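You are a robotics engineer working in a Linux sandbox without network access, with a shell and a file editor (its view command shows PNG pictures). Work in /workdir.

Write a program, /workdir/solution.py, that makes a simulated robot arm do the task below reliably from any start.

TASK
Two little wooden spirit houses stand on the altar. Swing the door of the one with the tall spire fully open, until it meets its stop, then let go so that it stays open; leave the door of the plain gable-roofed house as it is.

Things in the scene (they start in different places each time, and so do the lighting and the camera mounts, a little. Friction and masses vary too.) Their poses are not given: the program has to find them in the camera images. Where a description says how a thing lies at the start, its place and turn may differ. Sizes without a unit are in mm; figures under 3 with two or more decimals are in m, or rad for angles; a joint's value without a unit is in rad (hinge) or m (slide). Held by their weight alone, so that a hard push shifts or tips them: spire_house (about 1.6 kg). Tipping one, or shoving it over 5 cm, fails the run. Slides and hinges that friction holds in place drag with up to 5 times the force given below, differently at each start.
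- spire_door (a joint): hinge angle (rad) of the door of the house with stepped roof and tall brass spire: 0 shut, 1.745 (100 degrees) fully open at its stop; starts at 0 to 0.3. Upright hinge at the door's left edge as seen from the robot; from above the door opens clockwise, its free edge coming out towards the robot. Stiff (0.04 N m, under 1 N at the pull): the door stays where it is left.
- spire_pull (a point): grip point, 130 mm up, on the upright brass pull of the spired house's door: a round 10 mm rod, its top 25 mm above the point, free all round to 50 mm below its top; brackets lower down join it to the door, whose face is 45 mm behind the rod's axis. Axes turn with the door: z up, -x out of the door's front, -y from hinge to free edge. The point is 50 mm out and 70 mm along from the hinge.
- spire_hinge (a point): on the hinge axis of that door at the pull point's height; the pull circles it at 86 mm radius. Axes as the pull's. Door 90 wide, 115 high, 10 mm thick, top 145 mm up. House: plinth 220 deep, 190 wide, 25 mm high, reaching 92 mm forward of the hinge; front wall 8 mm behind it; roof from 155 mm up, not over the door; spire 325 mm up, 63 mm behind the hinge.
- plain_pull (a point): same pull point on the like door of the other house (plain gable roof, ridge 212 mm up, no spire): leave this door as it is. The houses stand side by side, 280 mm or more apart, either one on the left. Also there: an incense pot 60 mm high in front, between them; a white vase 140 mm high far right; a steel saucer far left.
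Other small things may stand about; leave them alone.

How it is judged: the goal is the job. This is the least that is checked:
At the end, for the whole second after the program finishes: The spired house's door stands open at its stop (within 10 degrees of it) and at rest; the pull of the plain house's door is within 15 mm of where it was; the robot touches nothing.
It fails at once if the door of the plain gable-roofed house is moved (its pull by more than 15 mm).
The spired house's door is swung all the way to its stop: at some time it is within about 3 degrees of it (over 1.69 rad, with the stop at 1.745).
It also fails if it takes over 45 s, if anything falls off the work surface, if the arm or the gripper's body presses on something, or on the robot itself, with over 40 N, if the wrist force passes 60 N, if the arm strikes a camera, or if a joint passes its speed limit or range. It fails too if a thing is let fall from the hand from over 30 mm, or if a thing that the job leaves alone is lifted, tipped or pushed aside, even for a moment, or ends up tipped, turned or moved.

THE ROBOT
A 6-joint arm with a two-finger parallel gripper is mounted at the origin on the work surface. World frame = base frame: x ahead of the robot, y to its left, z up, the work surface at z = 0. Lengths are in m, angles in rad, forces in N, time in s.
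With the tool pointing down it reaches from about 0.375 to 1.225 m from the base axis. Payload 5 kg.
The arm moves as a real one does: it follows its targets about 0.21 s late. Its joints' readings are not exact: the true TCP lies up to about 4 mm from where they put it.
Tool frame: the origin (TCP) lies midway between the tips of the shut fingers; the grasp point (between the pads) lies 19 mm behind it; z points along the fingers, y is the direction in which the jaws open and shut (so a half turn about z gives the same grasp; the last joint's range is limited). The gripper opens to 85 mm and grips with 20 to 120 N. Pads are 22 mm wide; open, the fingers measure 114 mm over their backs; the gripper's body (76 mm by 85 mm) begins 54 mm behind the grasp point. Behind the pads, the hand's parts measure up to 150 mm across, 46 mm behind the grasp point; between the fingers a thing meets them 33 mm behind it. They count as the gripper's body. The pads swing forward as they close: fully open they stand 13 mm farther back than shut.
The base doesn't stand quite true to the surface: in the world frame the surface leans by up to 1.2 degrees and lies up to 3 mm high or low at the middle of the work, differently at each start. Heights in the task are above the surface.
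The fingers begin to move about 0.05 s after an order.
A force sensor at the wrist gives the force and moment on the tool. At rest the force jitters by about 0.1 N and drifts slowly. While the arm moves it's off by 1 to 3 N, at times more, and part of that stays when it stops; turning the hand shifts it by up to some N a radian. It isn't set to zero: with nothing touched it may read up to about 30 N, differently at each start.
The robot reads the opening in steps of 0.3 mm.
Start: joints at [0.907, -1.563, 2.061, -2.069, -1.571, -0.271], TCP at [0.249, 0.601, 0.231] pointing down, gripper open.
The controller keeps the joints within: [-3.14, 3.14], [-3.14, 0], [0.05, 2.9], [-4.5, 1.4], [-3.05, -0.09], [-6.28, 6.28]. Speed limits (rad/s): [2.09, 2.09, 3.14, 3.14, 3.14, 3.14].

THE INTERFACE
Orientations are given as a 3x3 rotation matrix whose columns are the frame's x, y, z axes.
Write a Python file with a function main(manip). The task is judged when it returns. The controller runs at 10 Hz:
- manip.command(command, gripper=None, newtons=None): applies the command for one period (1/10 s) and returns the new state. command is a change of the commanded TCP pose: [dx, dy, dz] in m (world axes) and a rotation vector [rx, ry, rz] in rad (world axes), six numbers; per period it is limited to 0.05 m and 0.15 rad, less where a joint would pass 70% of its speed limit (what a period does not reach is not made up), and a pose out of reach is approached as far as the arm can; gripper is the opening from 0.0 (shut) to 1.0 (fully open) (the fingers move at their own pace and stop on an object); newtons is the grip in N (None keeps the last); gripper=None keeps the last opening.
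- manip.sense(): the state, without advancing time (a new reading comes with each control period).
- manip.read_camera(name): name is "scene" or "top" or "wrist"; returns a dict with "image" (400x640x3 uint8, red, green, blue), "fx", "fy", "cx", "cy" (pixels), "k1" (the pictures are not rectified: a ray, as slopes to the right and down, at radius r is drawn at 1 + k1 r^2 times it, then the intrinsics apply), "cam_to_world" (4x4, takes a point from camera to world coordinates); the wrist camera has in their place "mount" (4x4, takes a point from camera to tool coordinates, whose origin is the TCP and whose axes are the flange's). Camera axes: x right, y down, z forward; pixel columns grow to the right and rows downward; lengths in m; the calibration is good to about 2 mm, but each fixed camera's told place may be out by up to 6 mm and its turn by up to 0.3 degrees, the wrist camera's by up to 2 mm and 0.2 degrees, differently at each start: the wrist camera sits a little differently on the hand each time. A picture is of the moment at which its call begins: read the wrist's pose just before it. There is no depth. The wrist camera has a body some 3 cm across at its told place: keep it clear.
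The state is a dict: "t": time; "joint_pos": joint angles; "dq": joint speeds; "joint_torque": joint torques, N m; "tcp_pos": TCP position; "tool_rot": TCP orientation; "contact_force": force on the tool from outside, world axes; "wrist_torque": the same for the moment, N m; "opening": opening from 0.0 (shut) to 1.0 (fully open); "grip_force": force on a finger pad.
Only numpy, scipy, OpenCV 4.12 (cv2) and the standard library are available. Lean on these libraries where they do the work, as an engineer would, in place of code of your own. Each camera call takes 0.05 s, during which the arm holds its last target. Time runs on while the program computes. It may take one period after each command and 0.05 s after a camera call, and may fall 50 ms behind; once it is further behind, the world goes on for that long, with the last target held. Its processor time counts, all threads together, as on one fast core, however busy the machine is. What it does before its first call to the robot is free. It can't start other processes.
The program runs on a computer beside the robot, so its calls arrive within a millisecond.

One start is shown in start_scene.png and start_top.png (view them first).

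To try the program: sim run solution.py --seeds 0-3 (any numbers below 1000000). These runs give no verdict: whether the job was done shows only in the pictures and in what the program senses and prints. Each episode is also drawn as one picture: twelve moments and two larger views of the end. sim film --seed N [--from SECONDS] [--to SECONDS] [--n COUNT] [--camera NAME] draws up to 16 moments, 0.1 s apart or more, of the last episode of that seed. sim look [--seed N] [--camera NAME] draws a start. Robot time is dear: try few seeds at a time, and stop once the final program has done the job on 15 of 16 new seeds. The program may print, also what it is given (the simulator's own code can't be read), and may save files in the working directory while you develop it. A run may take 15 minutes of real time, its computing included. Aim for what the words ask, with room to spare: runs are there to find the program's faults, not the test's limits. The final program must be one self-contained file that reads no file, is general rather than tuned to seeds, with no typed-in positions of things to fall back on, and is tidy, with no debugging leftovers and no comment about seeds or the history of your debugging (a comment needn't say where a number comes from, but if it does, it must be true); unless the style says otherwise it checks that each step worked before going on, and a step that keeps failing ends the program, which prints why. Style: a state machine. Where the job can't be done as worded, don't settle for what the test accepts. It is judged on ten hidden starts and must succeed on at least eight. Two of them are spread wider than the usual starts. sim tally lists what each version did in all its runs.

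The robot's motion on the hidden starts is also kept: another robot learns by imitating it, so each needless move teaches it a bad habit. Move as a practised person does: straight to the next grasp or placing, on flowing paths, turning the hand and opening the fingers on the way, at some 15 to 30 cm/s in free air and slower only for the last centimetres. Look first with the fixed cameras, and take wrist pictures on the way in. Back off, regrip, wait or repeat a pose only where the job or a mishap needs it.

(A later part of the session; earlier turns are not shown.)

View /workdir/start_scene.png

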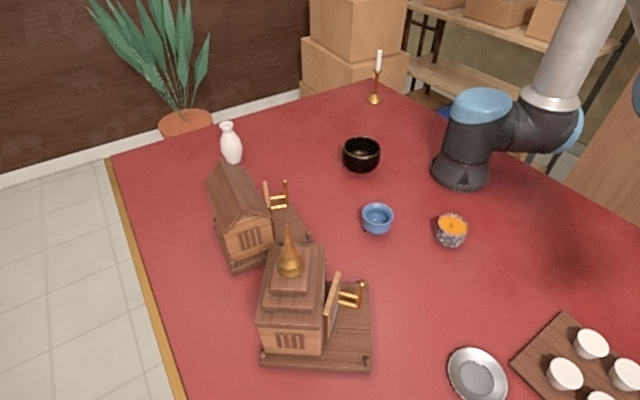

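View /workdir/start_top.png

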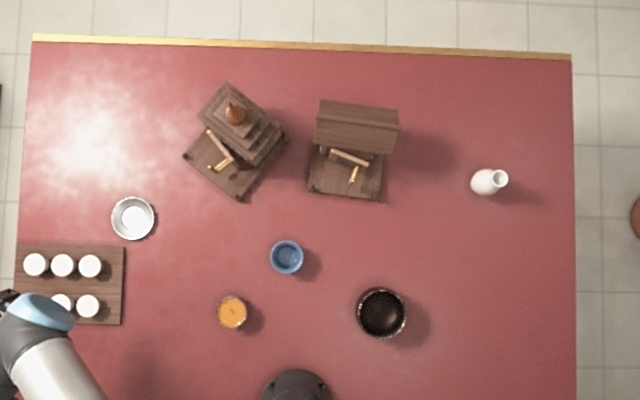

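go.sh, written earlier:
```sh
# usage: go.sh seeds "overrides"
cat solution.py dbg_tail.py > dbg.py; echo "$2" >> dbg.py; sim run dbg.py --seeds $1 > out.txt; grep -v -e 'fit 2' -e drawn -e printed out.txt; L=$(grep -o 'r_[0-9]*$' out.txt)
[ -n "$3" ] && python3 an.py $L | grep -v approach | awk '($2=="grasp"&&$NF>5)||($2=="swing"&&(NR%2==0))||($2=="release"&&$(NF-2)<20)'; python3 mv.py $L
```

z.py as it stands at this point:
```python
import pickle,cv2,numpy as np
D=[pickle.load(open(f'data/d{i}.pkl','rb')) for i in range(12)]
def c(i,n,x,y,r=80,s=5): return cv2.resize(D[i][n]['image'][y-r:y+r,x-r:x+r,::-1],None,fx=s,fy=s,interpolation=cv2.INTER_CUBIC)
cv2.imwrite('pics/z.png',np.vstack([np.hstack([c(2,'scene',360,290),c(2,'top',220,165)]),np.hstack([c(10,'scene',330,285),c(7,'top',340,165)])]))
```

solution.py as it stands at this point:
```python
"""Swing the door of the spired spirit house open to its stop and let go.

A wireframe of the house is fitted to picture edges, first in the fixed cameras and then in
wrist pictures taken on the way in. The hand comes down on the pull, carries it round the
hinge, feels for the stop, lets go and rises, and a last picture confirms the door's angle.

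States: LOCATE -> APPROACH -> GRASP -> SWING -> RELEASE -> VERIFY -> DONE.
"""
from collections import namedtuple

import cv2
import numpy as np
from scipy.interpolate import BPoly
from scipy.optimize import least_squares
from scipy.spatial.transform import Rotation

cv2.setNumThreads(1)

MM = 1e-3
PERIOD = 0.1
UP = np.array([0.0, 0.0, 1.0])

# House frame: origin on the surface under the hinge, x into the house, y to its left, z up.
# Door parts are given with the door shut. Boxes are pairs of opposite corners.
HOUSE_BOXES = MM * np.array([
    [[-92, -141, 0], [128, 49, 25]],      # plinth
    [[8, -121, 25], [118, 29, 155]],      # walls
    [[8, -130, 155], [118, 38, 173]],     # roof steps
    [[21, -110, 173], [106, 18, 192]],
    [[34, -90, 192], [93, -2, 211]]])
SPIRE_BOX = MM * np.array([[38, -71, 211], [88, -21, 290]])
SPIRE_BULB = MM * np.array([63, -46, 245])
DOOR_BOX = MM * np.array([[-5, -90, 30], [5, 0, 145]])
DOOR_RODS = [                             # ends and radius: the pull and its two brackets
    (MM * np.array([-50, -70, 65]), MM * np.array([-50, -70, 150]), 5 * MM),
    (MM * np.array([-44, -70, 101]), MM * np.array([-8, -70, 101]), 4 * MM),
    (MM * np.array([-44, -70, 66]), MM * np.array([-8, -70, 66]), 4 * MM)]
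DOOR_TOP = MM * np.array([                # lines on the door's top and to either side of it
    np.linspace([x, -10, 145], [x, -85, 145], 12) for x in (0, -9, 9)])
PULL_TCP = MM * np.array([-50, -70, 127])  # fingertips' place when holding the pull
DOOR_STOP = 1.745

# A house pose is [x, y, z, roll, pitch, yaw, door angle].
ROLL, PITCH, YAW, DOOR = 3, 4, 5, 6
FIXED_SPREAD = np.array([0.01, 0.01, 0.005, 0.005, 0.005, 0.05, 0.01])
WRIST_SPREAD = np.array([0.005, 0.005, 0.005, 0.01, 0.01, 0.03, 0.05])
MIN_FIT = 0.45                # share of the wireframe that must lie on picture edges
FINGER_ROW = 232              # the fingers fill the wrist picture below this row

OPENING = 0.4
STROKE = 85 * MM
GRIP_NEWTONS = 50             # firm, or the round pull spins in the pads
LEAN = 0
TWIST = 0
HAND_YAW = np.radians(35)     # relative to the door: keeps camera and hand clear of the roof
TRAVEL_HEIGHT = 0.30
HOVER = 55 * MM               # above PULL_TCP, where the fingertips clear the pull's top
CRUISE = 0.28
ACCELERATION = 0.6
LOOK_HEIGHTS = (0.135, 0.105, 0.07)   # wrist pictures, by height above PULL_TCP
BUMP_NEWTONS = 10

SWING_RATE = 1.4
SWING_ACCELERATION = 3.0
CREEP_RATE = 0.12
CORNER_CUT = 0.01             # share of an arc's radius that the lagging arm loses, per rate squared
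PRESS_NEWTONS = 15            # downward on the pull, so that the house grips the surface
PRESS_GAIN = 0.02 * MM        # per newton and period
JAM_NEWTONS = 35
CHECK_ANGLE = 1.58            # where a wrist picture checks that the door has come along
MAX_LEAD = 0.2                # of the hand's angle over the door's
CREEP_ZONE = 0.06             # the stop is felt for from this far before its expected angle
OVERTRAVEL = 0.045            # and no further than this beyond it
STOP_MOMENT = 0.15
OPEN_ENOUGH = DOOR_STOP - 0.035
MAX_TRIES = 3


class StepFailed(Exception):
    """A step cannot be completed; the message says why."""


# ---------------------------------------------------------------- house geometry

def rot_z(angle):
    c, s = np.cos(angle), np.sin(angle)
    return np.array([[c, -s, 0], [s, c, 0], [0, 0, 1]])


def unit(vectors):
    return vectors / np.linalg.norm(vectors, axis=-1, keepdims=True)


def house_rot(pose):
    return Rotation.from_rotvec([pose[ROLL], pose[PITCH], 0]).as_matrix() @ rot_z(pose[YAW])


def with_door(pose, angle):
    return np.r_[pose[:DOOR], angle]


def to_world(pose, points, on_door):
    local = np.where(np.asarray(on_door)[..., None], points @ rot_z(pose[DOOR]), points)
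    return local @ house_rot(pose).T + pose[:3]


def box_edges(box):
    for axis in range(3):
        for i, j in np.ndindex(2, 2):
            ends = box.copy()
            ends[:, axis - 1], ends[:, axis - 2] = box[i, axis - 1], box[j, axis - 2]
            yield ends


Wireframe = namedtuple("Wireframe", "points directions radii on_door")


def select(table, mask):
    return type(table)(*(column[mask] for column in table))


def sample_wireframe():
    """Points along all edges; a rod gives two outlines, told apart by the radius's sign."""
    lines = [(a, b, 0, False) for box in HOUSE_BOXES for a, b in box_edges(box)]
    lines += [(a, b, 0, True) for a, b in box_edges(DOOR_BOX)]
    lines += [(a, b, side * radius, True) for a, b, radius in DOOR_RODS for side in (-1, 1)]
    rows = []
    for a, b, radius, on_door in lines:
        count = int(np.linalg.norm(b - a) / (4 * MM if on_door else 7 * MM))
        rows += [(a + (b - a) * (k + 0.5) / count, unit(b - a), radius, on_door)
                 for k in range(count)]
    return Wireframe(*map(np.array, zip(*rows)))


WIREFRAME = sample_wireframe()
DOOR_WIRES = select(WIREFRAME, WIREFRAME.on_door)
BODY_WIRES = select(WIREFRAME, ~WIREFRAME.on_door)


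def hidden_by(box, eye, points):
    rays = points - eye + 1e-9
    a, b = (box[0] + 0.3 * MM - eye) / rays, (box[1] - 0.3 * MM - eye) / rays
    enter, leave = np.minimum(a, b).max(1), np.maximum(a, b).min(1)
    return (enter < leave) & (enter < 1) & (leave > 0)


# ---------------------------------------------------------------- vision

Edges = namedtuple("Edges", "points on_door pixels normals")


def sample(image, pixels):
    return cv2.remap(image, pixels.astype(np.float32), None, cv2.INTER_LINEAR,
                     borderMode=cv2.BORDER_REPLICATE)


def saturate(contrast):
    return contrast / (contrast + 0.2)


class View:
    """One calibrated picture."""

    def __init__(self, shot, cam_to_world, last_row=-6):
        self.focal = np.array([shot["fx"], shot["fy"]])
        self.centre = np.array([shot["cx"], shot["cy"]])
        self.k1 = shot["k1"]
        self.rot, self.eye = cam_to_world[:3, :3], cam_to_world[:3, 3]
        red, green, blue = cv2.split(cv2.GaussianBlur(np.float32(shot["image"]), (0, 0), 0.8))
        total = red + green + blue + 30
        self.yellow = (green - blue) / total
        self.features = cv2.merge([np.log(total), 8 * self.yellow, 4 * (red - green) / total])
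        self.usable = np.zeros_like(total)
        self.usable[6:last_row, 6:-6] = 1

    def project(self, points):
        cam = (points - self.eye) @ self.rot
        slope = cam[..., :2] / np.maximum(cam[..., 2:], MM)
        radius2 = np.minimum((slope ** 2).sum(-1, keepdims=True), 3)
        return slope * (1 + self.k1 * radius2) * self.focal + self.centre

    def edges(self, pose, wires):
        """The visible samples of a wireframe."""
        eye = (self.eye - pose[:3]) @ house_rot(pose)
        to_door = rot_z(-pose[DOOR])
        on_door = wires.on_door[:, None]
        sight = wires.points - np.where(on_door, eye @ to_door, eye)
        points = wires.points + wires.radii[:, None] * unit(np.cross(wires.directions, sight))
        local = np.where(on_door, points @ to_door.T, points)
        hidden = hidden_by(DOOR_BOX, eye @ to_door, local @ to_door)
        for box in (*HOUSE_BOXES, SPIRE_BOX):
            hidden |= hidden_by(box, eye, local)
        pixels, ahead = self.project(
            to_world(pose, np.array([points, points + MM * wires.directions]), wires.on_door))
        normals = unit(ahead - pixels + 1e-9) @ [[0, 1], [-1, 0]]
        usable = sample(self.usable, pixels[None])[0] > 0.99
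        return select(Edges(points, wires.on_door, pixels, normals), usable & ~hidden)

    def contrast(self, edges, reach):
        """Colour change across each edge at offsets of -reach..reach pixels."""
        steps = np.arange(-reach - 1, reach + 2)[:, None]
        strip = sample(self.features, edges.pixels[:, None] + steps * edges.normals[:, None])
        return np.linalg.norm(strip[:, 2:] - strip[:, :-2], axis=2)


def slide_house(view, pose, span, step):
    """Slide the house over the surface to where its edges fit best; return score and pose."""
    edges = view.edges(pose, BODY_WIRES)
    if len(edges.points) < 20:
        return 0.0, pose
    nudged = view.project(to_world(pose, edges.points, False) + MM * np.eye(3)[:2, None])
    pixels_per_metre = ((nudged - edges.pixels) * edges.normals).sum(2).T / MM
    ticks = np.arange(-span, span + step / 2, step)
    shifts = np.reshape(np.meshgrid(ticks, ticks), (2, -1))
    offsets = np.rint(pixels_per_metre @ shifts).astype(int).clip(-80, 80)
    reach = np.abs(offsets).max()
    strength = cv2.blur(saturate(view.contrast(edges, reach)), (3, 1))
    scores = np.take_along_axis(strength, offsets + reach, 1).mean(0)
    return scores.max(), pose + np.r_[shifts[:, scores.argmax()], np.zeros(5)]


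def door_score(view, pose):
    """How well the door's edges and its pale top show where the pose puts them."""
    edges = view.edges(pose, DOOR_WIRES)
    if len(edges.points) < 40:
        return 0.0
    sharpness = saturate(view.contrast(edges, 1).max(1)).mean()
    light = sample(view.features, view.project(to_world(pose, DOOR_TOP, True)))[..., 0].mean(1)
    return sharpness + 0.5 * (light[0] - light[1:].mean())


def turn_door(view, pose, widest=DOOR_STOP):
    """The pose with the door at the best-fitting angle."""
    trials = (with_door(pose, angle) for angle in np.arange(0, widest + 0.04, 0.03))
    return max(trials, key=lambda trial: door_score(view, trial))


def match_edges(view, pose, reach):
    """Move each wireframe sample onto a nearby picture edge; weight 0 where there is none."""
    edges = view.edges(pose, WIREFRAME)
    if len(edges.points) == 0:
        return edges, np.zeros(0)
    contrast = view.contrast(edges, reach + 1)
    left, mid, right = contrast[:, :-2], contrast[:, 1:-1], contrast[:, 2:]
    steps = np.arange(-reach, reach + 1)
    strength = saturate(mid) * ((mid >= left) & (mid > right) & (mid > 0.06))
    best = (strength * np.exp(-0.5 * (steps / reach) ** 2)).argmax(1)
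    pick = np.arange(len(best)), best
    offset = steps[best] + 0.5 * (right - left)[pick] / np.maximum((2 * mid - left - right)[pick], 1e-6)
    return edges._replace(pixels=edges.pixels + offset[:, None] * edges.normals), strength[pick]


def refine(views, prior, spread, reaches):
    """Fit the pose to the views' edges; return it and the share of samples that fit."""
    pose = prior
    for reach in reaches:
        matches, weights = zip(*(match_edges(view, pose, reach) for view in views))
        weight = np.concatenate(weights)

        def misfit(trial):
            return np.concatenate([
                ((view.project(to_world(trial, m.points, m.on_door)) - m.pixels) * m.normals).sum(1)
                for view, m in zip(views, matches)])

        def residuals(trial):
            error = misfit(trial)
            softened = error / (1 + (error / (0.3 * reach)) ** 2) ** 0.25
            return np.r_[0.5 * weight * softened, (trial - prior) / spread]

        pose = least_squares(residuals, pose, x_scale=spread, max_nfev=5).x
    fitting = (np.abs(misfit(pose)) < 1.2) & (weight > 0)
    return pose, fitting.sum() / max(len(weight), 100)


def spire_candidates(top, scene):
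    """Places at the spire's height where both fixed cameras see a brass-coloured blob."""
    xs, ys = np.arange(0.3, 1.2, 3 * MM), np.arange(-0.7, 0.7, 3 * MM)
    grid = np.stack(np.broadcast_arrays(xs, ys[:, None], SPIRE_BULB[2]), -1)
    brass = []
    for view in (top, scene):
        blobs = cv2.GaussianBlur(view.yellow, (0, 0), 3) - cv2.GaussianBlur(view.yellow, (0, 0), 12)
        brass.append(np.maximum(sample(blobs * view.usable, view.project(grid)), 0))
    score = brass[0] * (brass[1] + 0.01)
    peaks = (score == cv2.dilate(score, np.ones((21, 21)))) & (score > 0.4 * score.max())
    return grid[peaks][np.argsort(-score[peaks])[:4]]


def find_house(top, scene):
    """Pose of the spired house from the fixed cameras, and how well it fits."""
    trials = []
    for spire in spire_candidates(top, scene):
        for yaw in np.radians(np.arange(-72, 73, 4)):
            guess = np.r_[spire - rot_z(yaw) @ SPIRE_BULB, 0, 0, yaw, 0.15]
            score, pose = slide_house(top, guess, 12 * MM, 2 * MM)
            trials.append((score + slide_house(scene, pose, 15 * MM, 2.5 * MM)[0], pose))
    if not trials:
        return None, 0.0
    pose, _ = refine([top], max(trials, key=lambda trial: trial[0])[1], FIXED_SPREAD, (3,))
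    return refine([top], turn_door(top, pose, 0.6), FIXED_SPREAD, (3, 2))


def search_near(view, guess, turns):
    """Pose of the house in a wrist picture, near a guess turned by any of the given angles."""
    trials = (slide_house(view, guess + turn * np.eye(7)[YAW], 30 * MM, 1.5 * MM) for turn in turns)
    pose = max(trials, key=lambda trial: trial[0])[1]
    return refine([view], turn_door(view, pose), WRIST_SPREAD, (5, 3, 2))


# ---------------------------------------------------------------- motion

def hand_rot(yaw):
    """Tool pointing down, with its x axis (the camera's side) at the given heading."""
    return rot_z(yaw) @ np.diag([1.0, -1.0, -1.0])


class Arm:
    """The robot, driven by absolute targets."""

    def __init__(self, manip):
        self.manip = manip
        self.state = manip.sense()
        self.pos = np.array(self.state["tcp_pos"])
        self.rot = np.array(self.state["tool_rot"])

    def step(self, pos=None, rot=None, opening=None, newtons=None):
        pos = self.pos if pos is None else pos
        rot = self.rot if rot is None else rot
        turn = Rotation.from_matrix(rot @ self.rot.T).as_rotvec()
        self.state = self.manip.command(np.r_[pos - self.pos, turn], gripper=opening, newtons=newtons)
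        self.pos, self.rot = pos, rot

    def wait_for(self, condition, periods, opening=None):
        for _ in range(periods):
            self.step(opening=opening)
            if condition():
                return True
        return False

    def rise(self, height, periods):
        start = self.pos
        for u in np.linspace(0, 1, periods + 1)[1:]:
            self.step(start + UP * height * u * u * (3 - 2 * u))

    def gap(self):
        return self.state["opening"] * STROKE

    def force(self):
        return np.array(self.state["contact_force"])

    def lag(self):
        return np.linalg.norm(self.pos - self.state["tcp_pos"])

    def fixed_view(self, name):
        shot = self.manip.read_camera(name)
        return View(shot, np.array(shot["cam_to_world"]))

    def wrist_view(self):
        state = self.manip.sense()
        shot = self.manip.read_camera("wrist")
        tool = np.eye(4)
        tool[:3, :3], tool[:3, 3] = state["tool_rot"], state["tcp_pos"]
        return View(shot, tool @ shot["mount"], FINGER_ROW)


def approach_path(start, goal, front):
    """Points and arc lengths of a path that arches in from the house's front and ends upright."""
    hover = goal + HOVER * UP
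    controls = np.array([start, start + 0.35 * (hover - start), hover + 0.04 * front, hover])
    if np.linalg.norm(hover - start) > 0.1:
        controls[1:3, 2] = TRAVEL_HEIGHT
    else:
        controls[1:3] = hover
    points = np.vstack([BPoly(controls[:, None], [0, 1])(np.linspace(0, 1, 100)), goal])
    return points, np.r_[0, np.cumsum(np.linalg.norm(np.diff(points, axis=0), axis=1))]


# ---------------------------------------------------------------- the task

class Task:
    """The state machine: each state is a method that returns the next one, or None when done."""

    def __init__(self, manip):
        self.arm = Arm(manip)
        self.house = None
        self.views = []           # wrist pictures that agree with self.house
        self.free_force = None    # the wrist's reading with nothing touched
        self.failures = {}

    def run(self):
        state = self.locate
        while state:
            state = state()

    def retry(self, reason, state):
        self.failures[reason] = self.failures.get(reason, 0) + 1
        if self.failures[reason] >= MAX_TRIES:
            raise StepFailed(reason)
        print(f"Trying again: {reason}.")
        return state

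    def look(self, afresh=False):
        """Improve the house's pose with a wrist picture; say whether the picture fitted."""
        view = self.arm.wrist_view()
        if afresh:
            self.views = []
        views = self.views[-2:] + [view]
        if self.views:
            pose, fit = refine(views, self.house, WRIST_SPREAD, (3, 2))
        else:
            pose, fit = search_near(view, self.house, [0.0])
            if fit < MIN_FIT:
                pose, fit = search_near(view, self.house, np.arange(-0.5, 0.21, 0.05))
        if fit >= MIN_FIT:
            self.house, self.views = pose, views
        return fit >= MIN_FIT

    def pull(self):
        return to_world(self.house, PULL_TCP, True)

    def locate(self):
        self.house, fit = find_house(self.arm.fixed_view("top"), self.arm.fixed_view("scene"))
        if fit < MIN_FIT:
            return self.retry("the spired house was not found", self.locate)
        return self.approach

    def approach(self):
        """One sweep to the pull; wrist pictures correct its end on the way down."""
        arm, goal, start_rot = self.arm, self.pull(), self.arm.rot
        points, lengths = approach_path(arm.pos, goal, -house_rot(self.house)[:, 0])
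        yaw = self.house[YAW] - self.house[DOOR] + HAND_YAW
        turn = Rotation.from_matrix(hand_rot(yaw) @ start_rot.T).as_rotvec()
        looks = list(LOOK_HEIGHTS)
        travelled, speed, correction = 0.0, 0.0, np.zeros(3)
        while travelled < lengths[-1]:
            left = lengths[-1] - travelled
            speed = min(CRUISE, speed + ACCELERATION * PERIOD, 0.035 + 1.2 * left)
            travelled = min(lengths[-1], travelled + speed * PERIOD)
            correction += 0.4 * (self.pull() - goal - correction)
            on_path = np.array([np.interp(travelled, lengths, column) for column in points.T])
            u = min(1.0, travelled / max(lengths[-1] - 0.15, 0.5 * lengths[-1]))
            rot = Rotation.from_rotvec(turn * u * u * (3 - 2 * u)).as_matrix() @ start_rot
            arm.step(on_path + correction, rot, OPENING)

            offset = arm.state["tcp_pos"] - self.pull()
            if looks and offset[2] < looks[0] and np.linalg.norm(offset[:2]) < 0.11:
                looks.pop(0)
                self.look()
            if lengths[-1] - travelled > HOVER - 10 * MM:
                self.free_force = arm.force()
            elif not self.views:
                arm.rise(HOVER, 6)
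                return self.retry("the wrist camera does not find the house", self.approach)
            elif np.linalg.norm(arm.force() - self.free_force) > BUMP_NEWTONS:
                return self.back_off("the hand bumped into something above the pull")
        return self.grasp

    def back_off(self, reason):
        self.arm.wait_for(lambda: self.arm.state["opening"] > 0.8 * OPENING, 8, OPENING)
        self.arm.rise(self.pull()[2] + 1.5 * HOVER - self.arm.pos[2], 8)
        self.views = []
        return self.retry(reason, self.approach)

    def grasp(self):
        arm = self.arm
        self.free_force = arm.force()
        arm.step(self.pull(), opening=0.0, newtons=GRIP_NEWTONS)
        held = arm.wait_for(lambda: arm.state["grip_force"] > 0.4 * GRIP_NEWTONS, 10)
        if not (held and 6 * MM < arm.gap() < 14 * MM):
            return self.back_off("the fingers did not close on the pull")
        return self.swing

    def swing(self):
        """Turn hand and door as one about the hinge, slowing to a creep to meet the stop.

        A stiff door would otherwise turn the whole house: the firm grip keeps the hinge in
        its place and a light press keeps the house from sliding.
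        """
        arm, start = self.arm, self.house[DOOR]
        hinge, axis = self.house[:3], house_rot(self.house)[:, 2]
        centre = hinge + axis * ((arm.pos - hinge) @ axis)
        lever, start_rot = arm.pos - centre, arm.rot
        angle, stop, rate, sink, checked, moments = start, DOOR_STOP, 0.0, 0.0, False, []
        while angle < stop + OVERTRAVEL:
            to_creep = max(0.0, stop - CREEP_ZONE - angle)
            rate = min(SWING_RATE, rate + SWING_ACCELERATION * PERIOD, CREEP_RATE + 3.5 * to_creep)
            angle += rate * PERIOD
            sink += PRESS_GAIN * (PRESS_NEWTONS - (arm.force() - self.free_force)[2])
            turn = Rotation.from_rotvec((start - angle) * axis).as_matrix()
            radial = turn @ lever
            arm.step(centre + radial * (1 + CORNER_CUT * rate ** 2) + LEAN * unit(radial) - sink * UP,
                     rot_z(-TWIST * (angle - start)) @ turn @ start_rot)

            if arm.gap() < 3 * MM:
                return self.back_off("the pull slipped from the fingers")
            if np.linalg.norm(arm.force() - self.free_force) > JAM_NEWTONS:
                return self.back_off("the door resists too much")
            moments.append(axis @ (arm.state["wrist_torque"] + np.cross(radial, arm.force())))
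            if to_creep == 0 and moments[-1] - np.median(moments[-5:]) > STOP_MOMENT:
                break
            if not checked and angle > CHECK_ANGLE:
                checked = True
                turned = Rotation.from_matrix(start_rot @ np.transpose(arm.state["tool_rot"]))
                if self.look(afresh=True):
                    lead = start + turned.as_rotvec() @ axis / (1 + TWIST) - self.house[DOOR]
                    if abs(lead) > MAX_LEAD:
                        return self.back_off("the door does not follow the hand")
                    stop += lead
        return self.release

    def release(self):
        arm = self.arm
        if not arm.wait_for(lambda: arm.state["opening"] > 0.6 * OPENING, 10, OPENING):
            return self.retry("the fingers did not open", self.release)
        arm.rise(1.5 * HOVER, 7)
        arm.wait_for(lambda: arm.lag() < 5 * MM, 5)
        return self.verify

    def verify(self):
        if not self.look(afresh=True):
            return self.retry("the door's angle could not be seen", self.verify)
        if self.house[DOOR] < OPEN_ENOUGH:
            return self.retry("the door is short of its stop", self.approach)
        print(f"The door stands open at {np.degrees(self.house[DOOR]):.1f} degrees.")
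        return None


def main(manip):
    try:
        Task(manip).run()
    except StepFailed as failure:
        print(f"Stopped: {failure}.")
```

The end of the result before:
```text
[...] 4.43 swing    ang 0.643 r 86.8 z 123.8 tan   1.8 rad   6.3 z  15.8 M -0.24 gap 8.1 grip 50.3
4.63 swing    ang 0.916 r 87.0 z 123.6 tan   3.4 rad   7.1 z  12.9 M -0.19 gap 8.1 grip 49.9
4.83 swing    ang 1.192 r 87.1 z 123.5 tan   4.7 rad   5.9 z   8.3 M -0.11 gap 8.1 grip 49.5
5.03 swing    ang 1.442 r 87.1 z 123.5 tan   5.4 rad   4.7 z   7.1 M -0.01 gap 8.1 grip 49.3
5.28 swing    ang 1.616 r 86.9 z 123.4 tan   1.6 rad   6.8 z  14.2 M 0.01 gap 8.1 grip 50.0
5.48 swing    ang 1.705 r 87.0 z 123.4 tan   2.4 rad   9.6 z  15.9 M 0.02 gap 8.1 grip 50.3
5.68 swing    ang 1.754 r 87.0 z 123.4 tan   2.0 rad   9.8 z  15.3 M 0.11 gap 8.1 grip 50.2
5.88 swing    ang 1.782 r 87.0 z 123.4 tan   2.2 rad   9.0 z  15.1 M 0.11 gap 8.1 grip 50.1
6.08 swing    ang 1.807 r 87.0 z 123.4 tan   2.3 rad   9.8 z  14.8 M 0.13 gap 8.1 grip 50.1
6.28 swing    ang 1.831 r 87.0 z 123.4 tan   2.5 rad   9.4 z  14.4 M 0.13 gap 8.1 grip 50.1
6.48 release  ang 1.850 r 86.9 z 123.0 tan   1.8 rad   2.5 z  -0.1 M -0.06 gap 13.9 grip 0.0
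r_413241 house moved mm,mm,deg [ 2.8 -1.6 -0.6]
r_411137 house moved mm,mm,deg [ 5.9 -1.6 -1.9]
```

```bash
cd /workdir; python3 - <<'E'
s=open('solution.py').read()
def rep(a,b):
    global s
    assert s.count(a)==1,a
    s=s.replace(a,b)
def between(a,b,new):
    global s
    i=s.index(a);j=s.index(b,i);s=s[:i]+new+s[j:]
rep("\nLEAN = 0\nTWIST = 0","")
rep("JAM_NEWTONS = 35","""LEAN = 2 * MM                 # the hand eases outward by this much under the press
TWIST = 1.05                  # hand turn per door turn: the pull creeps round in the pads
JAM_NEWTONS = 40""")
rep("CREEP_RATE = 0.12","CREEP_RATE = 0.14")
between("CREEP_ZONE =","OPEN_ENOUGH","""CREEP_ZONE = 0.04             # the swing is down to a creep this far before the expected stop
OVERTRAVEL = 0.08             # and goes no further than this beyond it
STOP_MOMENT = 0.1             # rise in the moment about the hinge that marks the stop
""")
rep("TRAVEL_HEIGHT = 0.30","TRAVEL_HEIGHT = 0.30\nTRAVEL_RADIUS = 0.58          # the path bows out towards this, away from the arm's inner limit")
between("def spire_candidates","def find_house",'''def spire_candidates(top, scene):
    """Places at the spire's height that look brass-coloured to both cameras and round from above."""
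    smooth = cv2.GaussianBlur(top.yellow, (0, 0), 7)
    xx, xy, yy = (cv2.Sobel(smooth, -1, dx, 2 - dx) for dx in (2, 1, 0))
    round_blobs = -(xx + yy) - np.hypot(xx - yy, 2 * xy)
    patches = cv2.GaussianBlur(scene.yellow, (0, 0), 3) - cv2.GaussianBlur(scene.yellow, (0, 0), 12)
    xs, ys = np.arange(0.3, 1.2, 3 * MM), np.arange(-0.7, 0.7, 3 * MM)
    grid = np.stack(np.broadcast_arrays(xs, ys[:, None], SPIRE_BULB[2]), -1)
    from_top = sample(round_blobs * top.usable, top.project(grid))
    from_side = sample(patches * scene.usable, scene.project(grid))
    score = from_top.clip(0) * (from_side.clip(0) + 0.01)
    peaks = (score == cv2.dilate(score, np.ones((21, 21)))) & (score > 0.4 * score.max())
    return grid[peaks][np.argsort(-score[peaks])[:4]]


''')
rep('''        controls[1:3, 2] = TRAVEL_HEIGHT
''','''        controls[1, :2] *= max(1.0, TRAVEL_RADIUS / np.linalg.norm(controls[1, :2]))
        controls[1:3, 2] = TRAVEL_HEIGHT
''')
between("    def __init__(self, manip):\n        self.manip","    def step",'''    def __init__(self, manip):
        self.manip = manip
        self.state = manip.sense()
        self.take_pose_as_target()

    def take_pose_as_target(self):
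        self.pos, self.rot = np.array(self.state["tcp_pos"]), np.array(self.state["tool_rot"])

''')
between("    def rise(","    def gap",'''    def rise_to(self, height):
        start = self.pos
        for u in np.linspace(0, 1, 8)[1:]:
            self.step(start + UP * (height - start[2]) * ease(u))

    def open_fingers(self):
        return self.wait_for(lambda: self.state["opening"] > 0.6 * OPENING, 10, OPENING)

''')
rep("class Arm:",'''def ease(u):
    u = min(u, 1.0)
    return u * u * (3 - 2 * u)


class Arm:''')
rep('''            u = min(1.0, travelled / max(lengths[-1] - 0.15, 0.5 * lengths[-1]))
            rot = Rotation.from_rotvec(turn * u * u * (3 - 2 * u)).as_matrix() @ start_rot
            arm.step(on_path + correction, rot, OPENING)
''','''            share = ease(travelled / max(lengths[-1] - 0.15, 0.5 * lengths[-1]))
            arm.step(on_path + correction, Rotation.from_rotvec(share * turn).as_matrix() @ start_rot,
                     OPENING)
''')
rep('''                arm.rise(HOVER, 6)
                return self.retry("the wrist camera does not find the house", self.approach)
''','''                return self.retry("the wrist camera did not find the house", self.back_off)
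''')
between("    def back_off(","    def grasp","")
import re
s=re.sub(r'return self\.back_off\((".*?")\)',r'return self.retry(\1, self.back_off)',s)
between("        arm, start = self.arm, self.house[DOOR]\n","def main",'''        arm, start = self.arm, self.house[DOOR]
        hinge, axis = self.house[:3], house_rot(self.house)[:, 2]
        centre = hinge + axis * ((arm.pos - hinge) @ axis)
        lever, start_rot = arm.pos - centre, arm.rot
        angle, stop, rate, sink, checked, moments = start, DOOR_STOP, 0.0, 0.0, False, []
        while angle < stop + OVERTRAVEL:
            to_creep = max(0.0, stop - CREEP_ZONE - angle)
            rate = min(SWING_RATE, rate + SWING_ACCELERATION * PERIOD, CREEP_RATE + 3.5 * to_creep)
            angle += rate * PERIOD
            sink += PRESS_GAIN * (PRESS_NEWTONS - self.load()[2])
            radial = Rotation.from_rotvec((start - angle) * axis).apply(lever)
            outward = CORNER_CUT * rate ** 2 * radial + LEAN * ease((angle - start) / 0.4) * unit(radial)
            turn = Rotation.from_rotvec(TWIST * (start - angle) * axis).as_matrix()
            arm.step(centre + radial + outward - sink * UP, turn @ start_rot)

            if arm.gap() < 3 * MM:
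                return self.retry("the pull slipped from the fingers", self.back_off)
            if np.linalg.norm(self.load()) > JAM_NEWTONS:
                return self.retry("the door resisted too much", self.back_off)
            moments.append(axis @ (arm.state["wrist_torque"] + np.cross(radial, arm.force())))
            if to_creep == 0 and moments[-1] - np.median(moments[-6:]) > STOP_MOMENT:
                break
            if not checked and angle > CHECK_ANGLE:
                checked = True
                turned = Rotation.from_matrix(start_rot @ np.transpose(arm.state["tool_rot"]))
                if self.look(afresh=True):
                    lead = start + turned.as_rotvec() @ axis / TWIST - self.house[DOOR]
                    if abs(lead) > MAX_LEAD:
                        return self.retry("the door did not follow the hand", self.back_off)
                    stop += lead
        return self.release

    def release(self):
        if not self.arm.open_fingers():
            return self.retry("the fingers did not open", self.release)
        self.arm.rise_to(self.pull()[2] + CLEAR_HEIGHT)
        self.arm.wait_for(lambda: self.arm.lag() < 5 * MM, 5)
        return self.verify

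    def verify(self):
        if not self.look(afresh=True):
            return self.retry("the door's angle could not be seen", self.verify)
        if self.house[DOOR] < OPEN_ENOUGH:
            return self.retry("the door is short of its stop", self.approach)
        print(f"The door stands open at {np.degrees(self.house[DOOR]):.0f} degrees.")
        return None

    def back_off(self):
        """After a mishap: let go, rise clear and find the door again."""
        arm = self.arm
        if not arm.open_fingers():
            return self.retry("the fingers did not open", self.back_off)
        arm.rise_to(self.pull()[2] + CLEAR_HEIGHT)
        arm.wait_for(lambda: np.abs(arm.state["dq"]).max() < 0.01, 8)
        arm.take_pose_as_target()
        if not self.look(afresh=True):
            return self.retry("the house was lost from sight", self.back_off)
        return self.approach


''')
rep("np.linalg.norm(arm.force() - self.free_force) > BUMP","np.linalg.norm(self.load()) > BUMP")
rep("    def locate(self):",'''    def load(self):
        return self.arm.force() - self.free_force

    def locate(self):''')
rep("CRUISE =","CLEAR_HEIGHT = 80 * MM        # above PULL_TCP, where the hand ends\nCRUISE =")
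rep("GRIP_NEWTONS = 50             # firm, or the round pull spins in the pads","GRIP_NEWTONS = 50")
rep("SWING -> RELEASE -> VERIFY -> DONE.","SWING -> RELEASE -> VERIFY, and BACK_OFF after a mishap.")
open('solution.py','w').write(s)
E
cat > t4.py <<'E'
import solution as S
from solution import *
import pickle,glob
np.set_printoptions(precision=3,suppress=True,linewidth=200)
for i in range(12):
    d=pickle.load(open(f'data/d{i}.pkl','rb'));t,s=[View(d[n],d[n]['cam_to_world']) for n in('top','scene')]
    print(i,spire_candidates(t,s)[:,:2].tolist().__len__(),spire_candidates(t,s)[0],*find_house(t,s))
E
python3 t4.py; bash go.sh 100-103 "" v
```

View /workdir/pics/z.png

```text
0 1 [0.612 0.209 0.245] [ 0.561  0.279 -0.001 -0.    -0.004 -0.219  0.121] 0.5281207133058985
1 1 [ 0.675 -0.244  0.245] [ 0.607 -0.206  0.001 -0.001 -0.    -0.026  0.001] 0.7576177285318559
2 1 [0.642 0.194 0.245] [ 0.618  0.274  0.002  0.002  0.001 -0.541  0.151] 0.8118131868131868
3 1 [ 0.621 -0.154  0.245] [ 0.578 -0.097 -0.001 -0.001 -0.004 -0.218  0.06 ] 0.6804733727810651
4 1 [0.666 0.191 0.245] [ 0.614  0.254 -0.     0.     0.001 -0.155  0.15 ] 0.747612551159618
5 1 [ 0.726 -0.139  0.245] [ 0.678 -0.076  0.001  0.001 -0.002 -0.379  0.241] 0.7937007874015748
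6 1 [0.675 0.182 0.245] [ 0.619  0.249  0.001 -0.001  0.001 -0.203  0.   ] 0.757123473541384
7 1 [ 0.645 -0.058  0.245] [ 0.586 -0.015 -0.001  0.    -0.002  0.073  0.15 ] 0.7578253706754531
8 1 [0.63  0.284 0.245] [ 0.567  0.324  0.001 -0.001  0.001  0.219  0.148] 0.7268965517241379
9 1 [ 0.756 -0.103  0.245] [ 0.684 -0.104 -0.     0.     0.001  0.572  0.122] 0.7160493827160493
10 1 [0.684 0.164 0.245] [ 0.641  0.242 -0.    -0.002 -0.002 -0.38   0.153] 0.6005586592178771
11 1 [0.564 0.269 0.245] [ 0.5    0.315 -0.002  0.    -0.001  0.121  0.178] 0.7605442176870748
seed 100: ran (8.94 s, 0.19 s of it while the program computed)
  peaks (forces smoothed over 0.04 s; joint_speed as a share of its limit): {'wrist_N': 21.56, 'joint_speed': 0.51}
    
       fit 1 [ 0.6701  0.2253 -0.0021 -0.0027 -0.0011 -0.6454  0.0567] 0.79 [0.5866 0.2045 0.1249]  locate end t=0.29
       fit 1 [ 0.6705  0.2306 -0.0024 -0.0026 -0.0006 -0.6555  0.021 ] 0.6 [0.5876 0.2077 0.1246]
       fit 3 [ 0.6703  0.2322 -0.0026 -0.001   0.0048 -0.6455  0.0453] 0.55 [0.5878 0.2103 0.1248]  approach end t=3.74  grasp end t=4.04
       fit 1 [ 0.6756  0.2335 -0.0019  0.0012  0.0034 -0.6387  1.404 ] 0.65 [0.6364 0.3097 0.1253]  swing end t=6.39  release end t=7.49
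       fit 1 [ 0.6728  0.2335  0.0011 -0.0016  0.0094 -0.6484  1.7583] 0.72 [0.6642 0.3191 0.128 ]The door stands open at 101 degrees.
      verify end t=7.54log r_455059
seed 101: ran (10.27 s, 0.33 s of it while the program computed)
  peaks (forces smoothed over 0.04 s; joint_speed as a share of its limit): {'wrist_N': 18.16, 'joint_speed': 0.51}
    
       fit 1 [ 0.6188 -0.12   -0.0034  0.0013 -0.0035  0.4239  0.0872] 0.72 [ 0.5943 -0.2028  0.1234]  locate end t=0.31
       fit 1 [ 0.6213 -0.1224 -0.0039  0.0035 -0.0142  0.4226  0.0509] 0.56 [ 0.5983 -0.2062  0.1225]
       fit 3 [ 0.6232 -0.1232 -0.0053  0.0033 -0.0292  0.4296  0.046 ] 0.57 [ 0.5994 -0.2072  0.1208]  approach end t=5.06  grasp end t=5.36
       fit 1 [ 0.6233 -0.1145 -0.006   0.0025 -0.032   0.4269  1.3064] 0.32 [ 0.5335 -0.121   0.1181]
       fit 1 [ 0.6233 -0.1145 -0.006   0.0025 -0.032   0.4269  1.3064] 0.32 [ 0.5335 -0.121   0.1181]  swing end t=7.72  release end t=8.82
       fit 1 [ 0.6223 -0.1203  0.0023  0.0003 -0.0268  0.4375  1.7139] 0.55 [ 0.5375 -0.0928  0.1271]The door stands open at 98 degrees.
      verify end t=8.88log r_405202
seed 102: ran (8.76 s, 0.21 s of it while the program computed)
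  peaks (forces smoothed over 0.04 s; joint_speed as a share of its limit): {'wrist_N': 23.98, 'joint_speed': 0.55}
    
       fit 1 [ 0.5077  0.1692 -0.0005  0.0014 -0.0012 -0.2306  0.085 ] 0.84 [0.4383 0.1179 0.1263]  locate end t=0.31
       fit 1 [ 0.5043  0.1647  0.0008  0.0038 -0.0005 -0.2328  0.0791] 0.72 [0.4351 0.1129 0.1275]
       fit 3 [ 0.5049  0.1655  0.0005  0.0115 -0.0021 -0.2346  0.0776] 0.71 [0.4355 0.1128 0.1267]  approach end t=3.76  grasp end t=4.06
       fit 1 [ 0.5045  0.1664  0.0021  0.0104  0.0014 -0.2381  1.339 ] 0.83 [0.435  0.2156 0.1297]  swing end t=6.21  release end t=7.31
       fit 1 [ 0.5039  0.167   0.0026  0.0115  0.001  -0.2389  1.7466] 0.75 [0.4601 0.2395 0.1305]The door stands open at 100 degrees.
      verify end t=7.36log r_423058
seed 103: ran (10.44 s, 0.19 s of it while the program computed)
  peaks (forces smoothed over 0.04 s; joint_speed as a share of its limit): {'wrist_N': 23.75, 'joint_speed': 0.53}
    
       fit 1 [ 0.5986 -0.2892 -0.0016  0.0025 -0.0026 -0.3141  0.148 ] 0.75 [ 0.5223 -0.3299  0.1251]  locate end t=0.29
       fit 1 [ 0.5989 -0.3038  0.0014  0.0024 -0.0042 -0.314   0.1382] 0.64 [ 0.5228 -0.3452  0.128 ]
       fit 3 [ 0.5991 -0.3038  0.0008  0.0062 -0.0047 -0.3134  0.138 ] 0.68 [ 0.523  -0.3458  0.1272]  approach end t=5.34  grasp end t=5.64
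       fit 1 [ 0.6    -0.3019  0.0004  0.0059 -0.0055 -0.3222  1.3565] 0.75 [ 0.5351 -0.2454  0.1274]  swing end t=7.89  release end t=8.99
       fit 1 [ 0.6007 -0.3016  0.0007  0.0011 -0.0056 -0.3243  1.7503] 0.82 [ 0.5628 -0.2242  0.1276]The door stands open at 100 degrees.
      verify end t=9.04log r_423209
4 run
4.04 grasp    ang 0.043 r 85.0 z 126.1 tan   1.3 rad   7.2 z  16.9 M 0.45 gap 8.1 grip 50.1
4.14 swing    ang 0.045 r 84.8 z 126.1 tan   0.0 rad   7.6 z  19.5 M 0.57 gap 8.1 grip 50.5
4.34 swing    ang 0.092 r 84.8 z 126.0 tan  -0.1 rad   4.6 z  18.3 M 0.60 gap 8.1 grip 50.3
4.54 swing    ang 0.247 r 85.4 z 126.1 tan   0.6 rad  -4.6 z   7.4 M 0.58 gap 8.1 grip 49.3
4.74 swing    ang 0.495 r 86.4 z 126.1 tan   2.2 rad  -2.4 z   9.6 M 0.42 gap 8.1 grip 49.5
4.94 swing    ang 0.774 r 87.1 z 125.9 tan   3.4 rad   9.9 z  18.2 M 0.26 gap 8.1 grip 50.4
5.14 swing    ang 1.056 r 87.5 z 125.8 tan   4.0 rad   8.8 z  13.6 M 0.11 gap 8.1 grip 50.0
5.34 swing    ang 1.337 r 88.0 z 125.7 tan   4.3 rad   9.0 z  10.9 M -0.02 gap 8.1 grip 49.7
5.59 swing    ang 1.587 r 88.3 z 125.5 tan   4.9 rad   8.5 z  10.9 M -0.18 gap 8.1 grip 49.8
5.79 swing    ang 1.690 r 88.5 z 125.4 tan   5.4 rad   9.1 z  11.4 M -0.27 gap 8.1 grip 49.8
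5.99 swing    ang 1.751 r 88.5 z 125.4 tan   5.3 rad  10.4 z  12.4 M -0.29 gap 8.1 grip 49.9
6.19 swing    ang 1.786 r 88.6 z 125.4 tan   5.1 rad  10.8 z  12.8 M -0.29 gap 8.1 grip 49.9
6.39 swing    ang 1.814 r 88.6 z 125.2 tan   0.6 rad   7.6 z  16.5 M 0.10 gap 8.1 grip 50.3
6.49 release  ang 1.823 r 88.3 z 124.7 tan   1.2 rad   4.2 z  -0.6 M -0.37 gap 13.9 grip 0.0
5.36 grasp    ang 0.081 r 87.3 z 121.8 tan   1.7 rad  -3.7 z  11.0 M 0.08 gap 8.4 grip 48.9
5.56 swing    ang 0.090 r 87.4 z 121.7 tan  -0.5 rad  -5.7 z  12.4 M 0.31 gap 8.4 grip 49.0
5.76 swing    ang 0.183 r 88.3 z 121.4 tan  -1.0 rad  -7.2 z  13.8 M 0.45 gap 8.4 grip 49.3
5.96 swing    ang 0.382 r 90.0 z 121.0 tan   0.4 rad  -4.7 z  14.4 M 0.46 gap 8.4 grip 49.7
6.16 swing    ang 0.638 r 90.8 z 120.5 tan  -0.1 rad  -5.0 z  14.7 M 0.71 gap 8.4 grip 50.4
6.36 swing    ang 0.906 r 91.2 z 120.1 tan  -0.5 rad   0.5 z  16.9 M 0.92 gap 8.4 grip 51.4
6.56 swing    ang 1.177 r 91.2 z 119.8 tan  -0.7 rad   2.1 z  17.3 M 1.09 gap 8.4 grip 52.3
6.76 swing    ang 1.430 r 91.1 z 119.7 tan   1.4 rad   1.3 z  17.4 M 1.05 gap 8.4 grip 52.9
7.12 swing    ang 1.620 r 91.0 z 119.7 tan   1.3 rad  -4.6 z   9.9 M 1.07 gap 8.4 grip 52.7
7.33 swing    ang 1.672 r 90.8 z 119.7 tan   1.9 rad  -0.3 z  14.2 M 1.07 gap 8.4 grip 53.1
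7.53 swing    ang 1.706 r 90.7 z 119.6 tan   1.9 rad  -0.9 z  15.1 M 1.06 gap 8.4 grip 53.2
7.72 swing    ang 1.733 r 90.5 z 119.7 tan  -0.7 rad  -5.1 z  10.2 M 1.27 gap 8.4 grip 52.7
7.83 release  ang 1.747 r 90.9 z 119.3 tan  -1.6 rad  -4.9 z   0.3 M 0.90 gap 14.5 grip 0.0
4.06 grasp    ang 0.060 r 86.8 z 128.1 tan   1.6 rad   7.5 z  18.9 M 0.36 gap 8.1 grip 50.2
4.26 swing    ang 0.070 r 86.5 z 128.0 tan  -0.5 rad   7.2 z  21.0 M 0.56 gap 8.1 grip 50.4
4.46 swing    ang 0.167 r 86.6 z 128.2 tan  -1.6 rad  -1.7 z  12.7 M 0.66 gap 8.1 grip 49.6
4.66 swing    ang 0.374 r 87.3 z 128.4 tan  -0.4 rad  -4.6 z   8.7 M 0.52 gap 8.1 grip 49.1
4.86 swing    ang 0.639 r 87.2 z 128.6 tan   0.2 rad   0.1 z  15.6 M 0.41 gap 8.1 grip 49.7
5.06 swing    ang 0.920 r 87.0 z 128.8 tan   0.2 rad   9.0 z  22.9 M 0.35 gap 8.1 grip 50.5
5.26 swing    ang 1.203 r 86.9 z 129.1 tan   0.6 rad   5.1 z  16.3 M 0.19 gap 8.1 grip 49.8
5.51 swing    ang 1.499 r 86.9 z 129.4 tan   1.8 rad   4.7 z  12.0 M -0.04 gap 8.1 grip 49.3
5.71 swing    ang 1.625 r 86.9 z 129.5 tan   2.0 rad   6.4 z  14.0 M -0.11 gap 8.1 grip 49.4
5.91 swing    ang 1.696 r 86.8 z 129.6 tan   1.2 rad   5.0 z  14.8 M -0.06 gap 8.1 grip 49.5
6.11 swing    ang 1.735 r 86.8 z 129.6 tan   1.3 rad   5.2 z  14.4 M -0.08 gap 8.1 grip 49.5
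6.31 release  ang 1.759 r 86.7 z 129.2 tan  -0.2 rad  -0.8 z  -0.6 M -0.23 gap 13.9 grip 0.0
5.64 grasp    ang 0.127 r 86.9 z 128.5 tan   1.8 rad   2.6 z  12.3 M 0.00 gap 7.8 grip 49.5
5.74 swing    ang 0.125 r 86.8 z 128.4 tan   1.8 rad   3.1 z  14.5 M 0.03 gap 7.8 grip 49.8
5.94 swing    ang 0.169 r 86.9 z 128.4 tan   0.7 rad   0.9 z  14.3 M 0.15 gap 7.8 grip 49.7
6.14 swing    ang 0.322 r 87.4 z 128.3 tan   0.3 rad  -5.5 z  11.1 M 0.23 gap 7.8 grip 49.3
6.34 swing    ang 0.566 r 87.8 z 128.3 tan   0.8 rad  -2.5 z  10.2 M 0.22 gap 7.8 grip 49.4
6.54 swing    ang 0.839 r 87.9 z 128.3 tan   1.3 rad  11.5 z  21.6 M 0.23 gap 7.8 grip 50.6
6.74 swing    ang 1.120 r 87.5 z 128.5 tan  -0.4 rad  11.1 z  22.4 M 0.39 gap 7.8 grip 50.5
6.94 swing    ang 1.392 r 87.4 z 128.7 tan   1.1 rad  10.8 z  17.3 M 0.26 gap 7.8 grip 50.2
7.19 swing    ang 1.599 r 87.4 z 128.9 tan   0.5 rad  10.7 z  15.4 M 0.32 gap 7.8 grip 49.9
7.39 swing    ang 1.694 r 87.3 z 128.9 tan   1.0 rad   9.9 z  13.7 M 0.29 gap 7.8 grip 49.8
7.59 swing    ang 1.746 r 87.3 z 129.0 tan   0.2 rad   9.7 z  14.4 M 0.34 gap 7.8 grip 49.8
7.79 swing    ang 1.778 r 87.3 z 129.0 tan   0.5 rad  10.1 z  14.7 M 0.32 gap 7.8 grip 49.9
7.99 release  ang 1.803 r 87.1 z 128.8 tan  -2.0 rad   3.2 z  -0.3 M 0.20 gap 13.9 grip 0.0
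r_455059 house moved mm,mm,deg [ 1.  -2.6 -1.1]
r_405202 house moved mm,mm,deg [-0.  -1.2 -0.5]
r_423058 house moved mm,mm,deg [ 0.7 -0.1 -0.6]
r_423209 house moved mm,mm,deg [ 2.  -2.  -1.1]
```

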